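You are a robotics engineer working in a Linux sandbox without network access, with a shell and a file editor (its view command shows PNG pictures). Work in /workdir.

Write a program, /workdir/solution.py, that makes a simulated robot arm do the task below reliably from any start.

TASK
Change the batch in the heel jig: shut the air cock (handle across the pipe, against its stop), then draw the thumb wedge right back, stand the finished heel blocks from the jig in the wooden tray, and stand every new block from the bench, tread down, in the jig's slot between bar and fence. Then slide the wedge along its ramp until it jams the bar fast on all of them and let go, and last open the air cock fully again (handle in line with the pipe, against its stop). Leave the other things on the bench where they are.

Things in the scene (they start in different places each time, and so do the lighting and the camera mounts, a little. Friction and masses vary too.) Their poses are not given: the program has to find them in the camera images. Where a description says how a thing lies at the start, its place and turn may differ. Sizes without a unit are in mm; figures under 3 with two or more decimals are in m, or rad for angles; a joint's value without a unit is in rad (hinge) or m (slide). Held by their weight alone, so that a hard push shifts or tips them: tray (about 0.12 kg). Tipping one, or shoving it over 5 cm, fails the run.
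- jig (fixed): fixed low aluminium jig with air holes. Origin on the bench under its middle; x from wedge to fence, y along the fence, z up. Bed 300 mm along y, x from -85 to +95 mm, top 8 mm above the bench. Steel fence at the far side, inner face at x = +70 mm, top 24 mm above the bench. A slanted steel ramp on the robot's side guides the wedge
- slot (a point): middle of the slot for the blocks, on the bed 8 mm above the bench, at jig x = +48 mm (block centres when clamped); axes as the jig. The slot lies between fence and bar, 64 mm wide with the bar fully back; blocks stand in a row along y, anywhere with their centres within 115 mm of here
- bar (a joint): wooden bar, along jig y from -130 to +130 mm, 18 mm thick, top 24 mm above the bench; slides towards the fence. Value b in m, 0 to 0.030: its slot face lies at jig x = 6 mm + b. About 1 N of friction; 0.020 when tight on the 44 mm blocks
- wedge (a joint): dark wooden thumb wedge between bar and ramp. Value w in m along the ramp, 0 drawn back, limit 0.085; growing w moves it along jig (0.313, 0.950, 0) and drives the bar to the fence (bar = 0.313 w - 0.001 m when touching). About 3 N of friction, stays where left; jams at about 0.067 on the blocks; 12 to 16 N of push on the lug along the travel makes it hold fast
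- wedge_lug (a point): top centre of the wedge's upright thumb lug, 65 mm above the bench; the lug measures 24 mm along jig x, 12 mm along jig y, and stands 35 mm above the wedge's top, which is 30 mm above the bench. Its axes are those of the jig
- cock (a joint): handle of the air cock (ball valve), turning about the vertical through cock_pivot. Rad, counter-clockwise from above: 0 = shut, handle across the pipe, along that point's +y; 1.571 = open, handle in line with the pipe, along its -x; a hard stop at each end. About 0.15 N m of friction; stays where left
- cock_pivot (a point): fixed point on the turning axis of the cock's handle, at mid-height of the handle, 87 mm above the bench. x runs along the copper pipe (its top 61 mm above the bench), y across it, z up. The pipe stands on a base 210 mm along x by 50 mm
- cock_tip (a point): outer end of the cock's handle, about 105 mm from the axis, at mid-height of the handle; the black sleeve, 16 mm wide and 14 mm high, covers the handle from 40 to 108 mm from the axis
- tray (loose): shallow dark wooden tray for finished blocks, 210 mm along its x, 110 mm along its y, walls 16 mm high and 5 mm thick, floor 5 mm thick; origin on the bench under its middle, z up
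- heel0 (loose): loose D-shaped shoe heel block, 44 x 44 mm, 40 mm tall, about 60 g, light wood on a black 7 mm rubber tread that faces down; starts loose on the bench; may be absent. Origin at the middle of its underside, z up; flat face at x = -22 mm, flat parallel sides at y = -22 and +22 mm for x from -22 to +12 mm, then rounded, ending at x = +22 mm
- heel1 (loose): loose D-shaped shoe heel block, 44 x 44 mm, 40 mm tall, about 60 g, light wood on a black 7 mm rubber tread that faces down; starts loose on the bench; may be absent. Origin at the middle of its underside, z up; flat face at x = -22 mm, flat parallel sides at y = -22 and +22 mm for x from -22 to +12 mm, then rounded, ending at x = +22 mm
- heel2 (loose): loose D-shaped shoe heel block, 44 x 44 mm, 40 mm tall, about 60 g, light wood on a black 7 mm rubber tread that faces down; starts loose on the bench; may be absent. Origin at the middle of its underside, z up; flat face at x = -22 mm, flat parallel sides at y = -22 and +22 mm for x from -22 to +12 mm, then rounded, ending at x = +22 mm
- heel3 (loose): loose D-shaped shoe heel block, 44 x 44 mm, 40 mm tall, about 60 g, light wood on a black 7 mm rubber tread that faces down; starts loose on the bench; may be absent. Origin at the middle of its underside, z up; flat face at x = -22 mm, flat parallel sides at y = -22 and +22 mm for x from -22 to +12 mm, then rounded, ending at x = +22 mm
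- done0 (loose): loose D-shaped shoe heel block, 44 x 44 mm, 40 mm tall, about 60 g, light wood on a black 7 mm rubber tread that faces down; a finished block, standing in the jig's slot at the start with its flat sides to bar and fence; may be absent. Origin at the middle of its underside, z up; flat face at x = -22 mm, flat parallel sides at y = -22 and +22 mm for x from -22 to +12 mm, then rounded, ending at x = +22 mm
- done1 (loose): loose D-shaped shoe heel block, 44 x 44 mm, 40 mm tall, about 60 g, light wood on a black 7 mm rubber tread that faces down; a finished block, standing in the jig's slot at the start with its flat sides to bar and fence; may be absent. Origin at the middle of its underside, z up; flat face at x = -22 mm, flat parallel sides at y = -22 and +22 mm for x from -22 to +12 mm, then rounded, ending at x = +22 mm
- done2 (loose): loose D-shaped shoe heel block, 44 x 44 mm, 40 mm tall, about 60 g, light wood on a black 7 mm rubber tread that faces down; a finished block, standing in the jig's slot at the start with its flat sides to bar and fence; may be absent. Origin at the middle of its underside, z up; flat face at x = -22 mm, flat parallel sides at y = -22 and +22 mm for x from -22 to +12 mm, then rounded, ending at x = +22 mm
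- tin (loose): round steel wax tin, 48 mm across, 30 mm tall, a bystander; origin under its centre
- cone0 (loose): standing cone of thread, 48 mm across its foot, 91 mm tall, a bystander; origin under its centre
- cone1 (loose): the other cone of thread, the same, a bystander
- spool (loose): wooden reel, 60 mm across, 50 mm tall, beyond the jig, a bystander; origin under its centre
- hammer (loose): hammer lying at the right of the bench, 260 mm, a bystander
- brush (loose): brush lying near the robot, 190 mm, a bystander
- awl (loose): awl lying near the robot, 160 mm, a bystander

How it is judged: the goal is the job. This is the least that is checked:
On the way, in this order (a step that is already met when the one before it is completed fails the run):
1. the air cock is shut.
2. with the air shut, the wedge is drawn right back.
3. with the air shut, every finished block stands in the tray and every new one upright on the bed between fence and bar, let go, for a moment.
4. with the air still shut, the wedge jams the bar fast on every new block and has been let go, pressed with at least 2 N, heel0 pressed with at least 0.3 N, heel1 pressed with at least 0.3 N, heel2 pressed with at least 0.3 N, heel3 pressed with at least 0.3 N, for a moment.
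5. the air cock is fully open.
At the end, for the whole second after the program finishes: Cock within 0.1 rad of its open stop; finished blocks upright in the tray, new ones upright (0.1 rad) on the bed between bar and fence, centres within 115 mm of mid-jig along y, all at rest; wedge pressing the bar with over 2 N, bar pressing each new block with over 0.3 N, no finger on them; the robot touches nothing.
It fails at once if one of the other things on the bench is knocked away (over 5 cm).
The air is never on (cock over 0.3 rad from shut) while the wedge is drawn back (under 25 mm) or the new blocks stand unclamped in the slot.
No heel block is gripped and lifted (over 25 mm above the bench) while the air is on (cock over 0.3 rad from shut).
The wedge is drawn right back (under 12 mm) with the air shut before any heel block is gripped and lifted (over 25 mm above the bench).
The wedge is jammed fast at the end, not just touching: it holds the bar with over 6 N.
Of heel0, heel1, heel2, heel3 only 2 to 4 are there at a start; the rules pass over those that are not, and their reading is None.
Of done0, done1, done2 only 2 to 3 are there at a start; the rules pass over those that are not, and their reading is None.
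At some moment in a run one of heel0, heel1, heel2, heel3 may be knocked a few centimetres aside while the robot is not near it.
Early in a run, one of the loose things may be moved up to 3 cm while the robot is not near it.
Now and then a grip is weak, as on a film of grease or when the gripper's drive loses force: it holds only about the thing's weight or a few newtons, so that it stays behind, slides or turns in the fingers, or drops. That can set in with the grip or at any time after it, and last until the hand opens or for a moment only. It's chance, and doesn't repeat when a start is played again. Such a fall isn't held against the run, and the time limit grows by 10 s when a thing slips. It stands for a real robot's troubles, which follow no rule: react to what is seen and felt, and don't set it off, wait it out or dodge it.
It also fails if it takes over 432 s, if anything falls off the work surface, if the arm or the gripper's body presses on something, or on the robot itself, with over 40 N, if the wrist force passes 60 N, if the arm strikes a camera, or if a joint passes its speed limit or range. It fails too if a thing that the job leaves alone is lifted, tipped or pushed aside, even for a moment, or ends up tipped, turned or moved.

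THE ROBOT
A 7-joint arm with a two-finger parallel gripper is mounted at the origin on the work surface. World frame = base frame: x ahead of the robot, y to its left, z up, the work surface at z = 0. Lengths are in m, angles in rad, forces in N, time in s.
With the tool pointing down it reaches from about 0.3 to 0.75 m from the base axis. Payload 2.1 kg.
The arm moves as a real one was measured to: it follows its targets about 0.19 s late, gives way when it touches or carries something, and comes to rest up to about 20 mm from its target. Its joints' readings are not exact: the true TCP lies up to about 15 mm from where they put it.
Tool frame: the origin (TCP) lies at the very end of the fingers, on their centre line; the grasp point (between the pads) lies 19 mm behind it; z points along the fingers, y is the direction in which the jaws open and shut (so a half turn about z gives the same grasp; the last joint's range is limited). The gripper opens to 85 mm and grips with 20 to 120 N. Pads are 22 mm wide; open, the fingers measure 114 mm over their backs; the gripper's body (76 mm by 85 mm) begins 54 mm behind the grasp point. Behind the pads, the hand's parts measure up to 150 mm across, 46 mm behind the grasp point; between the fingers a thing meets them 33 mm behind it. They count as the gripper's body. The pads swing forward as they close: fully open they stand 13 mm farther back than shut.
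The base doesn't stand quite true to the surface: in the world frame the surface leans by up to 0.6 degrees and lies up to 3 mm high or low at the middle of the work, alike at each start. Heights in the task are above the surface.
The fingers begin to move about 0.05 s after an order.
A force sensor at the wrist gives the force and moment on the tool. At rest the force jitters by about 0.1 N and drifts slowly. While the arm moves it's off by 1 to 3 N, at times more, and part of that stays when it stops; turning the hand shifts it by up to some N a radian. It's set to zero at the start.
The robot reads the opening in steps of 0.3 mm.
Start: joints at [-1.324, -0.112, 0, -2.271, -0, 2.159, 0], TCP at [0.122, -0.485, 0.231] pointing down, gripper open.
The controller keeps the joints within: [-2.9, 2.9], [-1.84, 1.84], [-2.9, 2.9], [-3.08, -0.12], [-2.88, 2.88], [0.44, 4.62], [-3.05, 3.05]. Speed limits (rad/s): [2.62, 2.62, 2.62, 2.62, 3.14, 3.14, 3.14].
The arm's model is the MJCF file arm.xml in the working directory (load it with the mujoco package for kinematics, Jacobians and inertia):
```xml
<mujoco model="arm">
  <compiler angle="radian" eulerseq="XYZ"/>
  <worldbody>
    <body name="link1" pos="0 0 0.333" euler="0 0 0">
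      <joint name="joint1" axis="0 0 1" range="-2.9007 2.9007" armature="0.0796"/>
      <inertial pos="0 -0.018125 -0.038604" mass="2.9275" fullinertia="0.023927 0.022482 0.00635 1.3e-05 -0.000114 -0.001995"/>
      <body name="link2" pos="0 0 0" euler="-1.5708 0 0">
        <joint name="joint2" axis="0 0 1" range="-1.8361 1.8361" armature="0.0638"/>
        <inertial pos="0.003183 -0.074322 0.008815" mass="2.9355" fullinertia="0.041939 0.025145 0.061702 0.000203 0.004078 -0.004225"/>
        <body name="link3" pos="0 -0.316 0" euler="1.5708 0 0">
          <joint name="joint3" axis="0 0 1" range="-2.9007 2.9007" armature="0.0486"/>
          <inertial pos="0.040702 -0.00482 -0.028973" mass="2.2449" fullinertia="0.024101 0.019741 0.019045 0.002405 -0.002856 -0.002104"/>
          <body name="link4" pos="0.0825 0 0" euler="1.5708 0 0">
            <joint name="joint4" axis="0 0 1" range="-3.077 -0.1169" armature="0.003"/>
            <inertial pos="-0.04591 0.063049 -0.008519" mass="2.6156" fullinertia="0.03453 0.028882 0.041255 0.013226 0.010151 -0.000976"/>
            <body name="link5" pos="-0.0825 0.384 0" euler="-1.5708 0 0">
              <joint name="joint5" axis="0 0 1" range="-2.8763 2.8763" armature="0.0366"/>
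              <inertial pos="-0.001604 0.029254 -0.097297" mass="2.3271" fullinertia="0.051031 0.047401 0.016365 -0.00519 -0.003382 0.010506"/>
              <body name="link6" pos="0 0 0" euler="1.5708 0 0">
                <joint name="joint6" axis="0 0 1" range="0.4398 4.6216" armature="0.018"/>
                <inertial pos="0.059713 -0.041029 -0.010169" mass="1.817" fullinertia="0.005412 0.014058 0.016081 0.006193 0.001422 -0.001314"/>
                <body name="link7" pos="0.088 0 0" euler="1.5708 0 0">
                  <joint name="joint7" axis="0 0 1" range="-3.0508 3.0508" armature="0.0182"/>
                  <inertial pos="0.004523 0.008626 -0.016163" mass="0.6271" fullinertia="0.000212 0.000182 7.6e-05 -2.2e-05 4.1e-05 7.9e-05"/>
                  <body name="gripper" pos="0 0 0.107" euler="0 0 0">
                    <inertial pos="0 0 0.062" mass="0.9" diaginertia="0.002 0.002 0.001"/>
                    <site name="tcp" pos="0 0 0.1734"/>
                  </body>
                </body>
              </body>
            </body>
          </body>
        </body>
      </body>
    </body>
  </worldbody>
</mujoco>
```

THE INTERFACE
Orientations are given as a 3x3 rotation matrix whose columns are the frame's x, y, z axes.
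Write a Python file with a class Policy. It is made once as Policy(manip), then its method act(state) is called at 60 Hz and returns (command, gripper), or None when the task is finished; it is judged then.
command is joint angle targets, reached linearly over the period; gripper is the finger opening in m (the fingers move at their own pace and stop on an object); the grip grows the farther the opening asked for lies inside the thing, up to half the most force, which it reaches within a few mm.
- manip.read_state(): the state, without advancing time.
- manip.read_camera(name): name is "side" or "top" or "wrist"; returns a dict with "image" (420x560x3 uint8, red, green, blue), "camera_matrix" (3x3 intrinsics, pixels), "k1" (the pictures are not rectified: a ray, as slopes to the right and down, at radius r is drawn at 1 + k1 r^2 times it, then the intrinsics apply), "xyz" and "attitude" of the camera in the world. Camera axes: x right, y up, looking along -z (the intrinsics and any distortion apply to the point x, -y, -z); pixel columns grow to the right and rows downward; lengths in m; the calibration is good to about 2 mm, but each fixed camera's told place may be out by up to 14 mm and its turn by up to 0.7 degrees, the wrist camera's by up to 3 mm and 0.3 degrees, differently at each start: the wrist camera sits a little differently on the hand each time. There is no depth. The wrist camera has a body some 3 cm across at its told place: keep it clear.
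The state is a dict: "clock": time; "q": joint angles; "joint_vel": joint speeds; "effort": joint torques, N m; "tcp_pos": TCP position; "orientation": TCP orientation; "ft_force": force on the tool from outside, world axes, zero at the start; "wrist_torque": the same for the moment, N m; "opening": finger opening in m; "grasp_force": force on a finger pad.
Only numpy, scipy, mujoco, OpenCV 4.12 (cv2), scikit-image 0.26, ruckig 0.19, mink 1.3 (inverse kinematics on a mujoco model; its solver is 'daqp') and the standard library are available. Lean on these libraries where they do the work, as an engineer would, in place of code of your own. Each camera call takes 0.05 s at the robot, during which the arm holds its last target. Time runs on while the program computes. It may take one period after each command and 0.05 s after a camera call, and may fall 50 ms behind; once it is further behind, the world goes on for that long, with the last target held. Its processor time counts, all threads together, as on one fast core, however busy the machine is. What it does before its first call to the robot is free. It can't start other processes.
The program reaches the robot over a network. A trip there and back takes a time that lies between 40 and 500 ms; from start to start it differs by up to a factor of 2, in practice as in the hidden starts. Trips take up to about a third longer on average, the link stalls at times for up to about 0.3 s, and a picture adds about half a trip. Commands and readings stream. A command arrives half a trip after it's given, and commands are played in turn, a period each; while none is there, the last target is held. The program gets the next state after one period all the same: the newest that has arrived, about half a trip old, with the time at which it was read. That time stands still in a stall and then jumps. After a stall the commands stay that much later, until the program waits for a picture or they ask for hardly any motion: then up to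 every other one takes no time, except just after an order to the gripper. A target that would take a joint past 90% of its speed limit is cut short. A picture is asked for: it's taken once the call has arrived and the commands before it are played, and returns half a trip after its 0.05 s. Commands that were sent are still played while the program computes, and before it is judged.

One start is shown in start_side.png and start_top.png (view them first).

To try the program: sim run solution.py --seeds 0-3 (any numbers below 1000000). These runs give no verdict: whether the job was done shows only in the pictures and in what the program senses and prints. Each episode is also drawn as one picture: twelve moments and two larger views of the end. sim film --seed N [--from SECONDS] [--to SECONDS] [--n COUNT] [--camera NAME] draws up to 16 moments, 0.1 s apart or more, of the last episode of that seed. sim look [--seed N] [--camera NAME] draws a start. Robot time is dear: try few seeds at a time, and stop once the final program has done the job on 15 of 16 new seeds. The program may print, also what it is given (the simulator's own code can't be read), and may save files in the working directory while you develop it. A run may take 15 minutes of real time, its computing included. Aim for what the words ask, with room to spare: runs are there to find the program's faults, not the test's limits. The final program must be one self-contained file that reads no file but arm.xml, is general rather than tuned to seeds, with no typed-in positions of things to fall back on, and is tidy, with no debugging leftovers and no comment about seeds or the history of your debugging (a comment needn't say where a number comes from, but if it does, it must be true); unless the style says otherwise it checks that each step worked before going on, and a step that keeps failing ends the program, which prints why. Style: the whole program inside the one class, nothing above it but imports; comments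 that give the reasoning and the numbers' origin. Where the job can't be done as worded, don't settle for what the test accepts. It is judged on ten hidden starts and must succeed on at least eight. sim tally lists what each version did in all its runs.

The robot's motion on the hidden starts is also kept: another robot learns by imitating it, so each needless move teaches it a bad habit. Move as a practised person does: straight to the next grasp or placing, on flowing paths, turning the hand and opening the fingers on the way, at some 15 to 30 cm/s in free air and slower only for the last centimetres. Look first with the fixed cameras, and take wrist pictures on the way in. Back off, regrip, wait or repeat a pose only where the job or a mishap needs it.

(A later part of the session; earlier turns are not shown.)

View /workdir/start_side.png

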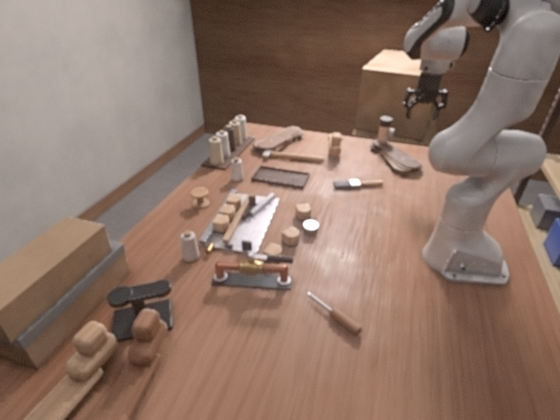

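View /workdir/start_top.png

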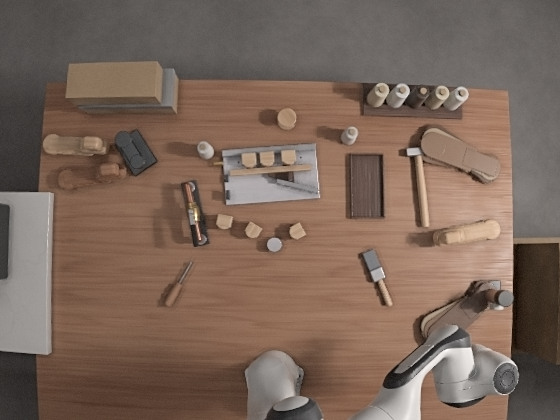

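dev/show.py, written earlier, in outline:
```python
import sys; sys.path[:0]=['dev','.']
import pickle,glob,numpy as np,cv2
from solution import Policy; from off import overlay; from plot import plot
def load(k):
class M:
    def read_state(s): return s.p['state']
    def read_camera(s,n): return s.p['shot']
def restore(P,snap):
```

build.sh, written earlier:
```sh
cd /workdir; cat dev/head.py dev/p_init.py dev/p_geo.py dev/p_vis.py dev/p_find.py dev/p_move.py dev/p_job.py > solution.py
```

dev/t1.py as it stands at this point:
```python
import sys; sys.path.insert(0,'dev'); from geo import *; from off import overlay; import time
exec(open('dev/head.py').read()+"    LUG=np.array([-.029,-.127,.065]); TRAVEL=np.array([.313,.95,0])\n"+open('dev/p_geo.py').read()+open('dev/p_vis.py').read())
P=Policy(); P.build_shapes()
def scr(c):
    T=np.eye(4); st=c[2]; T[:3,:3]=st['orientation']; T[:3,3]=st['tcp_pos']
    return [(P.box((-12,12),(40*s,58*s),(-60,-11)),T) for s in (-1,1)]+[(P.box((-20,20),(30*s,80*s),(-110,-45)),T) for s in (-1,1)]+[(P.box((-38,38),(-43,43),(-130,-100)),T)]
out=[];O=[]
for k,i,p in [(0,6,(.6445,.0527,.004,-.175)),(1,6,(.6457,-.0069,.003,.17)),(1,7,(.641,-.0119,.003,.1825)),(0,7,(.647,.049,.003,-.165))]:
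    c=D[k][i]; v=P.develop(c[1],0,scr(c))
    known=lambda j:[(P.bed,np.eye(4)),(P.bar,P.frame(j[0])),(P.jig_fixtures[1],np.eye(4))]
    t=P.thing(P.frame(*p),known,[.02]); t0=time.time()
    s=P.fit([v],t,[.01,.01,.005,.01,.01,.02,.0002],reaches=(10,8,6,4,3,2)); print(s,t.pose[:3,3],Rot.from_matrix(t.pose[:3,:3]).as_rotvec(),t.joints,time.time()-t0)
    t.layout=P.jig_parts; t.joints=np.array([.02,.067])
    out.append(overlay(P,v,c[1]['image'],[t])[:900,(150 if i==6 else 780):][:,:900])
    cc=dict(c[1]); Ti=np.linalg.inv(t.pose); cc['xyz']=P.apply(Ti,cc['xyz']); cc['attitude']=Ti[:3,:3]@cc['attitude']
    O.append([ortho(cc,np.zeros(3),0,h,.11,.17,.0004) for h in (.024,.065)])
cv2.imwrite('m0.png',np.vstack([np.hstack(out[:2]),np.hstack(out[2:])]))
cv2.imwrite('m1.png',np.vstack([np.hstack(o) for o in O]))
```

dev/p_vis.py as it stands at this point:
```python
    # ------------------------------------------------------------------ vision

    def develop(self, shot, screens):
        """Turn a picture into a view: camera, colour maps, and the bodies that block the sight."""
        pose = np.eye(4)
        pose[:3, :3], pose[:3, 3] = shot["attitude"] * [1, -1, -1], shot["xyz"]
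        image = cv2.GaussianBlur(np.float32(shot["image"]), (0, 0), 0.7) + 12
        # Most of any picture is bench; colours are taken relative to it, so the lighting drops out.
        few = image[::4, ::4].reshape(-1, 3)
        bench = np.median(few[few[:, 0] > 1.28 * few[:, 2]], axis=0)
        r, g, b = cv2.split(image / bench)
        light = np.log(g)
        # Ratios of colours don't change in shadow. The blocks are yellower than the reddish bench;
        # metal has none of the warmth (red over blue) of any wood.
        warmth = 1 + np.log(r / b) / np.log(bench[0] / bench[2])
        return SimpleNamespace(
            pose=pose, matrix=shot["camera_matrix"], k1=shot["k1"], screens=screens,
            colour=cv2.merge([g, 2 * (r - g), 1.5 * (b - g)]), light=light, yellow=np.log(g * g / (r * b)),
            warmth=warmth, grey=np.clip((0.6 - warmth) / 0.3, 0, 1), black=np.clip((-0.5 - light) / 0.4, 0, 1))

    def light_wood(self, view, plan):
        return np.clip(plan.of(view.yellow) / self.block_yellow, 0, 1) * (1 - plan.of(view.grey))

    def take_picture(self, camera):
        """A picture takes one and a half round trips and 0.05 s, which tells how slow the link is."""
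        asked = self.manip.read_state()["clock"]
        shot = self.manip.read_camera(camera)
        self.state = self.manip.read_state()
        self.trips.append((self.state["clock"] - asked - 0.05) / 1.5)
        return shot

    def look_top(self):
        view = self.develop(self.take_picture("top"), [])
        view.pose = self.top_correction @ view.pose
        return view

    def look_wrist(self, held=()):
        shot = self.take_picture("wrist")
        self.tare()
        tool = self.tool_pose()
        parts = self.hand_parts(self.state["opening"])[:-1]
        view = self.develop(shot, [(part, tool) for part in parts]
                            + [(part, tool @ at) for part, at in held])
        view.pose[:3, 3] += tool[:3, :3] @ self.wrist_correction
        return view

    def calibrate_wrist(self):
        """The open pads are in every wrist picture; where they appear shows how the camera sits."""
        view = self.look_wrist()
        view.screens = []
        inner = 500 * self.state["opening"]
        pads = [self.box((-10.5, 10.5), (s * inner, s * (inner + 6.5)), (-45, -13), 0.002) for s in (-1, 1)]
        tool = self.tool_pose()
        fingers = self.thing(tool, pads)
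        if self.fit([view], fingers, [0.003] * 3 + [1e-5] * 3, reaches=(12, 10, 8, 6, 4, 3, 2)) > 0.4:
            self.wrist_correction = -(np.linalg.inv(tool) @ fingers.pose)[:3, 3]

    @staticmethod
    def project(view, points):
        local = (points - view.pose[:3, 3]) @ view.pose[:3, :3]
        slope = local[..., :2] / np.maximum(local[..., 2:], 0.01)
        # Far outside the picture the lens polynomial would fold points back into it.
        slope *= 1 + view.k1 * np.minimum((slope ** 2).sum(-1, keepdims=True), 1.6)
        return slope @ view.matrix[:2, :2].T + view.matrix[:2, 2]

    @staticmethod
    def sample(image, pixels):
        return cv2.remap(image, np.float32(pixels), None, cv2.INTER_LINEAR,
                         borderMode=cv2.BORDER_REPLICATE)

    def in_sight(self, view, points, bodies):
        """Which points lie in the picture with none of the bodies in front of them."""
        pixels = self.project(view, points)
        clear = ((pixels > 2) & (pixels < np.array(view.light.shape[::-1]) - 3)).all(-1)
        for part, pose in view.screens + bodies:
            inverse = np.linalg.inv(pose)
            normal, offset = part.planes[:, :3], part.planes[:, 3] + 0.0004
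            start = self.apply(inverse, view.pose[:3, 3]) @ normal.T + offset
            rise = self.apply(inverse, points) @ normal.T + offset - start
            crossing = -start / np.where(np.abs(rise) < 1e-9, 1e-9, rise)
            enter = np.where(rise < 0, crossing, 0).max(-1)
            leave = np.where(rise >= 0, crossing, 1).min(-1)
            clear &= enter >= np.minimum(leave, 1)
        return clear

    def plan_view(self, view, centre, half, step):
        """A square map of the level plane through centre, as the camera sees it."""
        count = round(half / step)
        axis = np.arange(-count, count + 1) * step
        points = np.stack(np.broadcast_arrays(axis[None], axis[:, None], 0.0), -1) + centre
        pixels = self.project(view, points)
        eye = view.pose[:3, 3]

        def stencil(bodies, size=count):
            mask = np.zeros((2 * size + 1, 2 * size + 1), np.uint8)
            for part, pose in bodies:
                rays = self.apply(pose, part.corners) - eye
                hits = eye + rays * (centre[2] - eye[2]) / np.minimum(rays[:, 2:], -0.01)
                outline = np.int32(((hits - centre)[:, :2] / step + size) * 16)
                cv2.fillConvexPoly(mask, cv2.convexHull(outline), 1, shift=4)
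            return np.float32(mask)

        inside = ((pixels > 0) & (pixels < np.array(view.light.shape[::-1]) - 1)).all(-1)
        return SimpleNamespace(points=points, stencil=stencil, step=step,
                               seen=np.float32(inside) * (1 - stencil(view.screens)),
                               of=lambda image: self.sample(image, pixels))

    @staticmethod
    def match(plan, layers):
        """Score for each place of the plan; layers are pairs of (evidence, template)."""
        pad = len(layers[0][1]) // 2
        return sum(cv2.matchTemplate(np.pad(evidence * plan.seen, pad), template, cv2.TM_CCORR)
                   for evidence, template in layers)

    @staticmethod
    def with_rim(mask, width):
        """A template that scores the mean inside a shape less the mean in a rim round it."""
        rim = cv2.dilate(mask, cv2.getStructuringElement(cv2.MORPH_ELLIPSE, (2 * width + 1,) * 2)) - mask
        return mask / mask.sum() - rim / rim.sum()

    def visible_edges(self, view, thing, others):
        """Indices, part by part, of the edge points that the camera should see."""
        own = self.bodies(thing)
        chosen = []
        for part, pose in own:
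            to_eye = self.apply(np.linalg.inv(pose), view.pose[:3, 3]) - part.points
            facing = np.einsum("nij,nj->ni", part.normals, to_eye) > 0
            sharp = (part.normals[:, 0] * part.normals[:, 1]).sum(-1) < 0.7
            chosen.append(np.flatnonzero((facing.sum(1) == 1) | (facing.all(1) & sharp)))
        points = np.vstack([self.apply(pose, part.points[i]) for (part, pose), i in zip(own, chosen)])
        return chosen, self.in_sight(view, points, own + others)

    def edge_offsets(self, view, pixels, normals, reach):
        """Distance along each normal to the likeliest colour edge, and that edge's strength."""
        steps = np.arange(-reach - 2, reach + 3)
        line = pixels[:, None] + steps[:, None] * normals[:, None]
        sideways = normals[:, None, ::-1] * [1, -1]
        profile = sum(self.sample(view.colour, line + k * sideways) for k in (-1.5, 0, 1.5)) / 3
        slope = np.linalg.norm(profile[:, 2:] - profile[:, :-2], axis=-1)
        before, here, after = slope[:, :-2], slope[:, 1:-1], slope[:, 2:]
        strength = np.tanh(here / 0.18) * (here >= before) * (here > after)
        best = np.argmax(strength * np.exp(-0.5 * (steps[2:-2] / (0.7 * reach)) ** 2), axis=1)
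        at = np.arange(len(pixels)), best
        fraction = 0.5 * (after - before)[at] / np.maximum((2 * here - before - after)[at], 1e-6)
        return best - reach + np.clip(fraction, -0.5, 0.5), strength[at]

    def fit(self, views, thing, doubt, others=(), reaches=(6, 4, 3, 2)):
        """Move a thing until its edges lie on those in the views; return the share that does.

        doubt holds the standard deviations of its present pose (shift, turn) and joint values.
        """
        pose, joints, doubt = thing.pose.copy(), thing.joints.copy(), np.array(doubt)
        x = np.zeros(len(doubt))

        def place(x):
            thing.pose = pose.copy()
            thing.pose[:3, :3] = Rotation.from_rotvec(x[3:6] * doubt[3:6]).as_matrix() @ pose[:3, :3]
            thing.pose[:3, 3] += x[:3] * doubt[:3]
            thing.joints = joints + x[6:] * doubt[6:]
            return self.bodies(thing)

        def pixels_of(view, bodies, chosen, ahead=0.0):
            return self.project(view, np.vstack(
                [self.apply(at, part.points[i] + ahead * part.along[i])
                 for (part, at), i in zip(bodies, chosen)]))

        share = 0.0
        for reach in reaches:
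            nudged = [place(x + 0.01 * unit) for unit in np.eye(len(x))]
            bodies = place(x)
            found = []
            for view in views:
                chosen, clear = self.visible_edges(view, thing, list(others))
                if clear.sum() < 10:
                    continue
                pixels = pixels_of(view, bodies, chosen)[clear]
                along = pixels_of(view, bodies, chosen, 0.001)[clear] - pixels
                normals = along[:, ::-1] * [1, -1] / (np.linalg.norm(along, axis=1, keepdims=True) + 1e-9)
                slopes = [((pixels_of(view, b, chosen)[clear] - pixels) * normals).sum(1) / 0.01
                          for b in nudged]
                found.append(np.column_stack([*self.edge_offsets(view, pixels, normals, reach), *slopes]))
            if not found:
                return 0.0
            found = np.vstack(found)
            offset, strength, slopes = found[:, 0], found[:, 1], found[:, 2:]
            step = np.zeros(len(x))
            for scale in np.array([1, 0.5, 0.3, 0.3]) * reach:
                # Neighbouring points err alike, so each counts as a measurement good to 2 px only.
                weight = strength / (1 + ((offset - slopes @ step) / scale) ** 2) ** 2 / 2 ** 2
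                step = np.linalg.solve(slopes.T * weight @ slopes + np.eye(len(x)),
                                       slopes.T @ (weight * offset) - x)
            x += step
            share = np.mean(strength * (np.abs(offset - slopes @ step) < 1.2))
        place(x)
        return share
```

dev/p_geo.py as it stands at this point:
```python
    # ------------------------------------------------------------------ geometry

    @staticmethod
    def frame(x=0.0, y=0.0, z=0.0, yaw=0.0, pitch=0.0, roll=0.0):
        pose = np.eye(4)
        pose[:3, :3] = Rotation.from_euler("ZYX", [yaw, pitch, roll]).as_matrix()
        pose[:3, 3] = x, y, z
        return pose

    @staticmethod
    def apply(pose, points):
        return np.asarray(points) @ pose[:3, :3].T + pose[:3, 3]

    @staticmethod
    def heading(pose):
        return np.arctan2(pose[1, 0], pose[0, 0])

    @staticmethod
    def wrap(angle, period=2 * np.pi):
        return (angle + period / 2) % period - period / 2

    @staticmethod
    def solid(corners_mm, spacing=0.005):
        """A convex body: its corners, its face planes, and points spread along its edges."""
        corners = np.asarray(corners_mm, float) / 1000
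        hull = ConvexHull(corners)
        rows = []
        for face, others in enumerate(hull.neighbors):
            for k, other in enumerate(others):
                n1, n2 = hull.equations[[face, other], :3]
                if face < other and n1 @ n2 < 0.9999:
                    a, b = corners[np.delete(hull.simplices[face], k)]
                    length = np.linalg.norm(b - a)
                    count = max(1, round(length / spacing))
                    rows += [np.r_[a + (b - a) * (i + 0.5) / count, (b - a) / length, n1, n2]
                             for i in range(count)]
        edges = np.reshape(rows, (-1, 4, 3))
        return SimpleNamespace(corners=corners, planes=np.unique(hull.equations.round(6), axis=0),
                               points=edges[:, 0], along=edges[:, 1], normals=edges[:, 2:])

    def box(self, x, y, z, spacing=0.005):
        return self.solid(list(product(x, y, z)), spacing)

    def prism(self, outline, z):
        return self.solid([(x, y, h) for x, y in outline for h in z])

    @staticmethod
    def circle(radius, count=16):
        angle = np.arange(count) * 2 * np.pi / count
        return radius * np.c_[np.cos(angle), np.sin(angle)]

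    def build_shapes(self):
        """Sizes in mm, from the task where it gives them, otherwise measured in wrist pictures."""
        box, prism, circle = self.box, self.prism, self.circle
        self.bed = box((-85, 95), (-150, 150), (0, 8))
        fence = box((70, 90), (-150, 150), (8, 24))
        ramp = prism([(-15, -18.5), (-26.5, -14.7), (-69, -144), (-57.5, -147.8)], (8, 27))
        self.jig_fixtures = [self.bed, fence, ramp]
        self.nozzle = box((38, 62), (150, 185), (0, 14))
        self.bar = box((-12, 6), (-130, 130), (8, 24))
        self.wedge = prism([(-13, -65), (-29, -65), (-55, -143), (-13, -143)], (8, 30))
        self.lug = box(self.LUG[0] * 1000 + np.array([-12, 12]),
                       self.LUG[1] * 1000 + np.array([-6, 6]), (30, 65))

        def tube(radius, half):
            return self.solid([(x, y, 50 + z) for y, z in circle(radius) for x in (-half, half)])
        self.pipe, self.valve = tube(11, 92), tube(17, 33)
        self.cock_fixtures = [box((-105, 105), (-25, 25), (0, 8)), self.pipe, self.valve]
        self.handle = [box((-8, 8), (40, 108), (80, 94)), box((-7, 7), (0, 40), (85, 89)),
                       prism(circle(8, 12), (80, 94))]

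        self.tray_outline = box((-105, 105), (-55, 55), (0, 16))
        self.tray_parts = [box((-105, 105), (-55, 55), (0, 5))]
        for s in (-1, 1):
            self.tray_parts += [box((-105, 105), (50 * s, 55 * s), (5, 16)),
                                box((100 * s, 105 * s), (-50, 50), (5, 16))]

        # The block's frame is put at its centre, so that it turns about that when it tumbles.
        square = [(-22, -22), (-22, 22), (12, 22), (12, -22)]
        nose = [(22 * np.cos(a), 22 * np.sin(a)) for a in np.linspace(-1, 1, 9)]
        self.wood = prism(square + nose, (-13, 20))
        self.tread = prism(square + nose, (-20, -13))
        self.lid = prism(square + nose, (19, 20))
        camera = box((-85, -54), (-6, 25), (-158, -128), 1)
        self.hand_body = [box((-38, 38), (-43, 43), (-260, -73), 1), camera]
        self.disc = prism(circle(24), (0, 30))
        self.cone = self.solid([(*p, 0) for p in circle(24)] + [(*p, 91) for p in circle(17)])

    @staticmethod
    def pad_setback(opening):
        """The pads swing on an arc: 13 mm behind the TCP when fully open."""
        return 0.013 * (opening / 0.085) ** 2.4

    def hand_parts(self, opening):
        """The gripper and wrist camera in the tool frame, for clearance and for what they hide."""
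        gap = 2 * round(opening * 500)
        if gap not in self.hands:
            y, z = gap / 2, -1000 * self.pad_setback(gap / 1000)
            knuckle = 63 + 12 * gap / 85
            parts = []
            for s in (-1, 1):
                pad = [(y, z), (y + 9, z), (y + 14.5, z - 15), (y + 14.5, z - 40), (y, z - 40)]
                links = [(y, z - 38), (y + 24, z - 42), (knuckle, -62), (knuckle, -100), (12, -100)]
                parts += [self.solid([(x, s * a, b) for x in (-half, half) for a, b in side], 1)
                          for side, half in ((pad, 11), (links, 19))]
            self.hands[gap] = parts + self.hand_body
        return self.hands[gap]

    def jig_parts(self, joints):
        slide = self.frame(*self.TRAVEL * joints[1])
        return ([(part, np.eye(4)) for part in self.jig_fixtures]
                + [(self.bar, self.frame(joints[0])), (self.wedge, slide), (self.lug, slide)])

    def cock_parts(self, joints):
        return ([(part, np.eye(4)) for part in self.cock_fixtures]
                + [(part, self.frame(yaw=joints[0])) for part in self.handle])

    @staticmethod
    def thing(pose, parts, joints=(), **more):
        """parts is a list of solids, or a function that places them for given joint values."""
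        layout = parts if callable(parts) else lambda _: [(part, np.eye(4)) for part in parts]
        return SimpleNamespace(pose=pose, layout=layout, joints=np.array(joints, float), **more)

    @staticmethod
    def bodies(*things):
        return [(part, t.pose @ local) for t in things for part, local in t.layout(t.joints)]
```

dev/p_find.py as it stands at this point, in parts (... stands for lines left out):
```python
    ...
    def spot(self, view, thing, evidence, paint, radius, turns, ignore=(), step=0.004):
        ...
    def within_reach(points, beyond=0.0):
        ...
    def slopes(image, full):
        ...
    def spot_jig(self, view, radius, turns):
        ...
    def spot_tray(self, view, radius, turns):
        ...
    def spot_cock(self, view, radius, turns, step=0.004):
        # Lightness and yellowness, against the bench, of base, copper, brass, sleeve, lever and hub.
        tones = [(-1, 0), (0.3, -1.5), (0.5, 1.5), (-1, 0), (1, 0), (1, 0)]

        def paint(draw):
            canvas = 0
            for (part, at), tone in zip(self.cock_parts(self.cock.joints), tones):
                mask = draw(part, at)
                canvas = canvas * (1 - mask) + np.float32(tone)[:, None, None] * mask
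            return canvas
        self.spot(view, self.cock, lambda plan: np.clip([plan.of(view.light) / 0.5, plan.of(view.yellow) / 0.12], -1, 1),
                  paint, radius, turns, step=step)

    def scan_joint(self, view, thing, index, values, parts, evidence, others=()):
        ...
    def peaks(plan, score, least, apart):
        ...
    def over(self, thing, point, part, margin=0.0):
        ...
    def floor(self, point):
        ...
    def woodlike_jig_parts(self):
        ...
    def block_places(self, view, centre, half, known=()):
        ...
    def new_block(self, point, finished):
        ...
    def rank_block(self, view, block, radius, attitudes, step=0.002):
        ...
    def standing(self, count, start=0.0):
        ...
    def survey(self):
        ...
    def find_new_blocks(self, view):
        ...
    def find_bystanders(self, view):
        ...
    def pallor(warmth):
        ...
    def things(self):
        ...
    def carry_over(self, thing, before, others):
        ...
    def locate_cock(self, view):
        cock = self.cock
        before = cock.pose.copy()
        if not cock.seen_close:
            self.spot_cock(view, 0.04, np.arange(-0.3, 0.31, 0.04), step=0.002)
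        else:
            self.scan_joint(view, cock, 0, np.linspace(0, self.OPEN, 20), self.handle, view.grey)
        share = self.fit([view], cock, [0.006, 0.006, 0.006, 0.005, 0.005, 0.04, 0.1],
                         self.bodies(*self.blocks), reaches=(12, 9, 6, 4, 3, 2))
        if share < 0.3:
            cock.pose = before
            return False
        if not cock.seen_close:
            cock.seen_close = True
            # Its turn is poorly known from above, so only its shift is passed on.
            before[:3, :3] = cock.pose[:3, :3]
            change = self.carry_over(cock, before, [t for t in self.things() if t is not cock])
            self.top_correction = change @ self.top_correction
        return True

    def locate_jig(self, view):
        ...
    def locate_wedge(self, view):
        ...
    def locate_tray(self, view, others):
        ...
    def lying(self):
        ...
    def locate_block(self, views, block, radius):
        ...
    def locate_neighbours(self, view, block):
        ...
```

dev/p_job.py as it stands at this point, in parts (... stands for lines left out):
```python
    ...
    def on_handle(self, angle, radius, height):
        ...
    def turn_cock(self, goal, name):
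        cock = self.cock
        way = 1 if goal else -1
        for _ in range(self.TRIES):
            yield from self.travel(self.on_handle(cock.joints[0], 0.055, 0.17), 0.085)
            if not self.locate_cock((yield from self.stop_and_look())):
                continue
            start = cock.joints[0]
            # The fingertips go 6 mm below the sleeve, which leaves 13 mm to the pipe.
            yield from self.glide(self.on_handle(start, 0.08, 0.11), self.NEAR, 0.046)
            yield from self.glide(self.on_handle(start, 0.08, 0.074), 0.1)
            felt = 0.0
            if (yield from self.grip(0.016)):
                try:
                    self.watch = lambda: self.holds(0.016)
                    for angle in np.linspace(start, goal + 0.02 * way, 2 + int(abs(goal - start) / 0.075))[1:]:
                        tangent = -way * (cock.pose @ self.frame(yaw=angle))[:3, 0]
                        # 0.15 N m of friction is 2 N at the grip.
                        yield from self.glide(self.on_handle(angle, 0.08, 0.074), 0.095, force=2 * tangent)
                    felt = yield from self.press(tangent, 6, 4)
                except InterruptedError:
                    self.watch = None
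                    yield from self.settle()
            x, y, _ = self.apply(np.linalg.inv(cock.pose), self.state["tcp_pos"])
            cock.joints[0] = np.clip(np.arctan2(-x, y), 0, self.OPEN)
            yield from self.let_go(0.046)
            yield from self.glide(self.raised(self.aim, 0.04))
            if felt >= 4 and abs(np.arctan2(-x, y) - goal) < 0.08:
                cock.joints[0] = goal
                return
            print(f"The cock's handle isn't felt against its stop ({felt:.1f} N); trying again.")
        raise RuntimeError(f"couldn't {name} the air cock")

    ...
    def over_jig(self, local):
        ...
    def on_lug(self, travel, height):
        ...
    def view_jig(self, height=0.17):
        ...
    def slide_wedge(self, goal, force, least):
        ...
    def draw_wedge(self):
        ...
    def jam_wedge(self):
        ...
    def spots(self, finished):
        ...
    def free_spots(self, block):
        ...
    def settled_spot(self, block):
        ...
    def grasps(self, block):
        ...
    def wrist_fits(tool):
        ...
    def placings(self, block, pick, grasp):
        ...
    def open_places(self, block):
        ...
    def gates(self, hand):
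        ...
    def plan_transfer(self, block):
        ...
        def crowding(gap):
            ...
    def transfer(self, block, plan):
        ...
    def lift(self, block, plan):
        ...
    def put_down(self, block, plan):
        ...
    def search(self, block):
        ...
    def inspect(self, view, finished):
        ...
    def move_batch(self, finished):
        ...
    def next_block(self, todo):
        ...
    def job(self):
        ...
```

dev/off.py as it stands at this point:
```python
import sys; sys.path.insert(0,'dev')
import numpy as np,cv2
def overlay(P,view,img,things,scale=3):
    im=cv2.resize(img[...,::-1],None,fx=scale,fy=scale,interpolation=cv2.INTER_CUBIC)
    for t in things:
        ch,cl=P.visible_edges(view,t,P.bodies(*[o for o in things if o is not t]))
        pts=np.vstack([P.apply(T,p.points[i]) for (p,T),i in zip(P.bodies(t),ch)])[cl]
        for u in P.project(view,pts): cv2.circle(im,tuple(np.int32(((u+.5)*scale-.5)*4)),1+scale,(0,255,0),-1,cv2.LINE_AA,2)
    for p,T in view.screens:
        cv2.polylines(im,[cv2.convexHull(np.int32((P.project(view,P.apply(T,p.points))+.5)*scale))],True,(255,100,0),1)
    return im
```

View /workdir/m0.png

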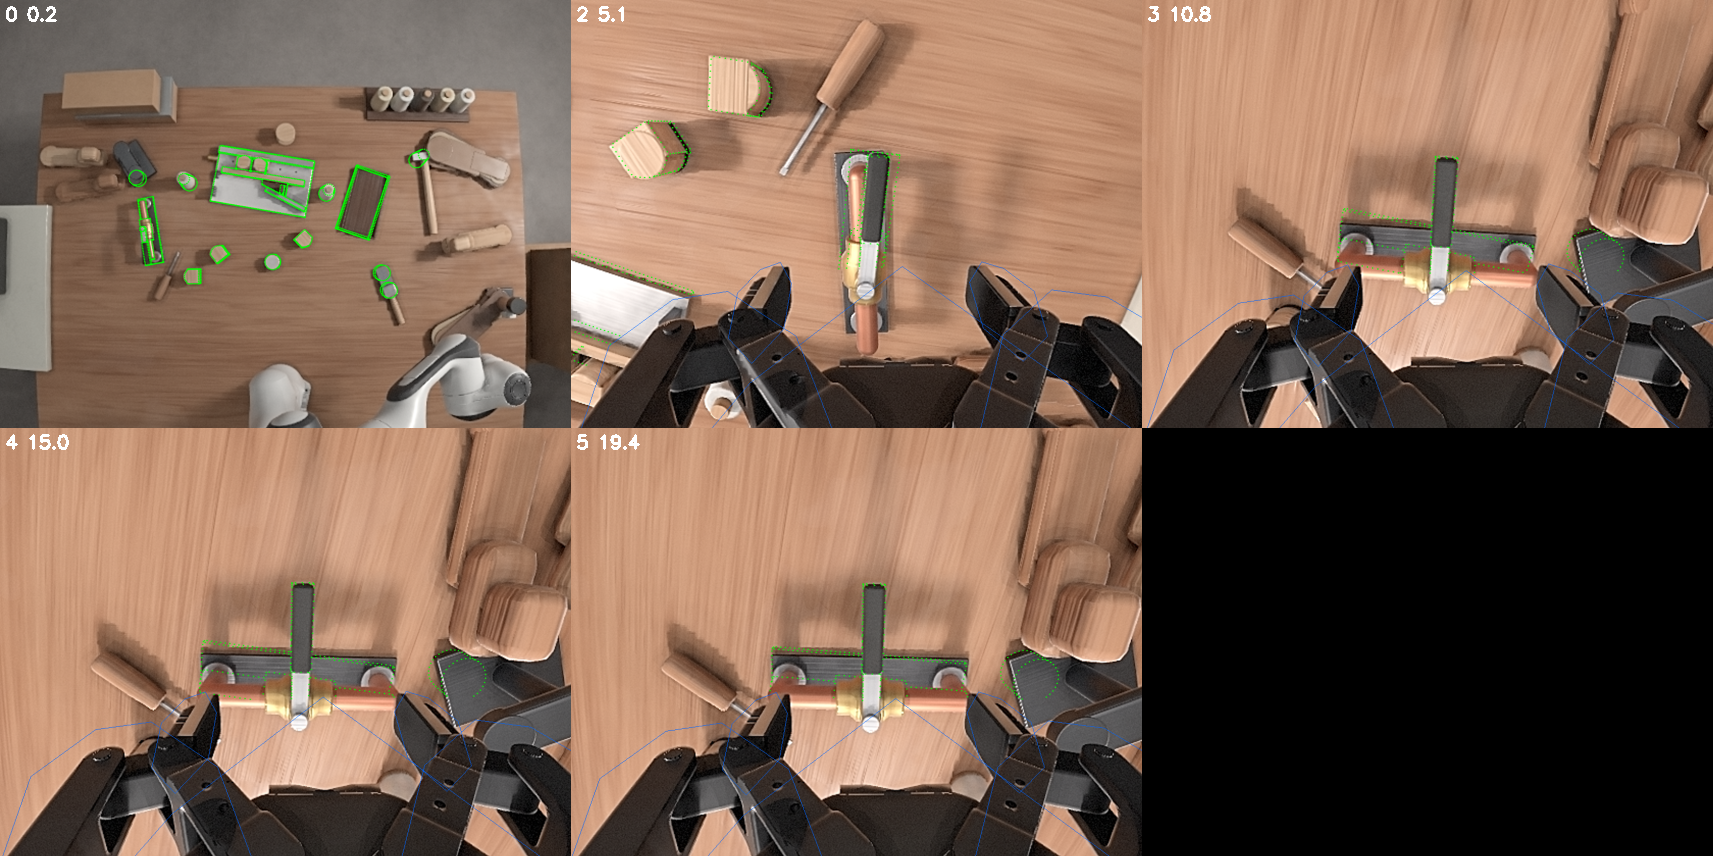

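```bash
cd /workdir; python - <<'EOF'
s=open('dev/p_vis.py').read()
s=s.replace('''self.hand_parts(self.state["opening"])[:-1]''','''self.hand_parts(self.state["opening"])[:-2] + [self.palm]''')
open('dev/p_vis.py','w').write(s)
s=open('dev/p_geo.py').read()
s=s.replace("        camera = box(","        self.palm = box((-38, 38), (-43, 43), (-125, -104), 1)      # as much as the camera sees of it\n        camera = box(")
open('dev/p_geo.py','w').write(s)
s=open('dev/p_find.py').read()
s=s.replace("        self.spot(view, self.cock, lambda plan: np.clip([","        return self.spot(view, self.cock, lambda plan: np.clip([")
s=s.replace('''            self.spot_cock(view, 0.04, np.arange(-0.3, 0.31, 0.04), step=0.002)
''','''            # The open handle needn't lie quite on its stop, and mustn't be taken for the pipe's line.
            tried = []
            for angle in self.OPEN - np.array([0, 0.08, 0.16]):
                cock.pose, cock.joints[0] = before, angle
                tried.append((self.spot_cock(view, 0.04, np.arange(-0.24, 0.25, 0.04), 0.003), angle, cock.pose))
            _, cock.joints[0], cock.pose = max(tried, key=lambda entry: entry[0])
''')
open('dev/p_find.py','w').write(s)
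s=open('dev/p_job.py').read()
s=s.replace(", 0.08, 0.11)",", 0.07, 0.11)").replace(", 0.08, 0.074)",", 0.07, 0.074)").replace("0.074), 0.095,","0.074), 0.09,").replace("cock.joints[0], 0.055, 0.17","cock.joints[0], 0.045, 0.17")
open('dev/p_job.py','w').write(s)
EOF
sh dev/build.sh; cat > dev/t5.py <<'EOF'
import sys; sys.path[:0]=['dev','.']; from show import *
log,pics,ev,by=load(-1); P=Policy(M()); out=[]
v=setup(P,pics[2],'before',by); print(P.locate_cock(v),P.cock.pose[:3,3],P.heading(P.cock.pose),P.cock.joints); out.append(overlay(P,v,pics[2]['shot']['image'],P.things(),3)[300:1100,550:1250])
c=P.cock; v=setup(P,pics[3],'before',by); P.cock=c; print(P.locate_cock(v),P.cock.pose[:3,3],P.heading(P.cock.pose),P.cock.joints); out.append(overlay(P,v,pics[3]['shot']['image'],P.things(),3)[300:1100,500:1300])
cv2.imwrite('m0.png',np.hstack(out))
EOF
python dev/t5.py
```

View /workdir/m0.png

```text
True [4.98078813e-01 4.05980499e-01 1.04733930e-04] 0.20860654117427951 [1.44115093]
True [4.96554091e-01 4.02820089e-01 2.63001965e-04] 0.19951626468357017 [0.01624879]
```

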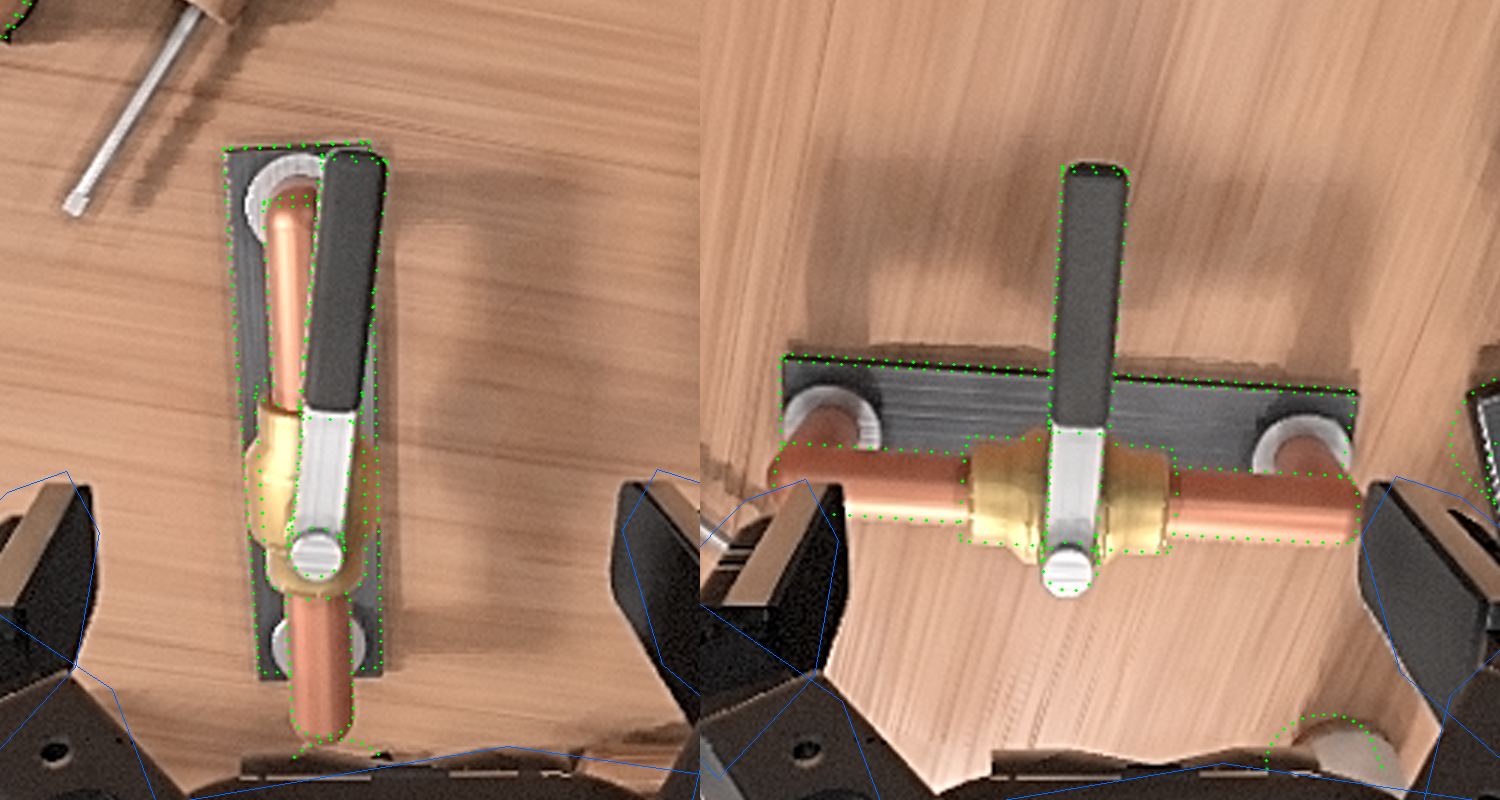

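```bash
cd /workdir; sed -i 's/np.array(\[0, 0.08, 0.16\])/np.array([0.02, 0.1, 0.18, 0.26])/' dev/p_find.py; sed -i 's/P.apply(T,p.points))+.5/P.apply(T,p.corners))+.5/' dev/off.py; sh dev/build.sh; time sim run dev/dbg.py --seeds 0; python dev/show.py -1 efp;  python dev/show.py -1 t
```

View /workdir/m0.png

```text
seed 0: ran (31.88 s, 0.56 s of it while the program computed)
  peaks (forces smoothed over 0.04 s; joint_speed as a share of its limit): {'wrist_N': 16.24, 'joint_speed': 0.5}
  printed:
    The wedge stopped 17 mm from its end (16.3 N); trying again.
    The wedge stopped -1 mm from its end (0.0 N); trying again.
    The wedge stopped -1 mm from its end (0.0 N); trying again.
    The wedge stopped -1 mm from its end (0.0 N); trying again.
    Stopped at 30 s: couldn't draw the wedge back
    data/run_17992240039.pkl trip 0.21 wc [-1.7  0.7  1.7]
seed 0 drawn, picture: /workdir/pics/film_4_0.png
1 run
1.0 1 fit 0 2 0.54 [123.2, -485.9, 230.6] -1.324 -1.0 []
5.11 2 fit 1 6 0.71 [497.8, 405.7, 0.3] 0.209 1.0 [1.4388]
6.97 2 GRIP 0.016 True 0.0148 59.5 ([-0.2, 0.5, 0.4], [-0.001, 0.001, 0.004]) [-1.7, 1.1, -2.1]
8.71 2 PRESS 6 8.6 ([-3.7, -4.5, 1.8], [0.006, -0.005, -0.009]) [7.8, 4.7, -1.5]
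11.71 3 fit 2 6 0.78 [641.8, 47.4, 3.9] -0.172 1.0 [0.0193, 0.0645]
13.34 3 GRIP 0.024 True 0.0226 60.0 ([0.8, 0.0, 0.4], [0.0, -0.0, 0.004]) [2.7, 0.2, -5.9]
15.04 3 PRESS 8 16.3 ([8.5, 15.1, -0.1], [0.004, 0.006, 0.011]) [-8.5, -13.9, 2.1]
16.01 3 WEDGE [16.287, 0.0174]
17.23 4 fit 2 6 0.81 [641.9, 47.8, 4.2] -0.172 1.0 [0.0192, -0.0003]
19.81 4 GRIP 0.024 False 0.0121 0.0 ([-0.8, -0.8, 0.1], [-0.001, -0.002, -0.002]) [-0.3, -0.3, -0.1]
20.74 4 WEDGE [0.0, -0.0014]
21.94 5 fit 2 6 0.82 [641.9, 47.6, 4.3] -0.173 1.0 [0.0192, -0.0003]
24.48 5 GRIP 0.024 False 0.0121 0.0 ([-0.9, -0.8, 0.2], [-0.001, -0.002, -0.002]) [0.2, 0.4, 0.3]
25.4 5 WEDGE [0.0, -0.0015]
26.76 6 fit 2 6 0.82 [641.9, 47.9, 4.1] -0.173 1.0 [0.0192, -0.0003]
29.31 6 GRIP 0.024 False 0.0121 0.0 ([-0.9, -0.8, 0.2], [-0.001, -0.002, -0.002]) [-0.2, -0.5, -0.5]
30.15 6 WEDGE [0.0, -0.0015]

real	0m47.973s
user	0m0.032s
sys	0m0.000s
```

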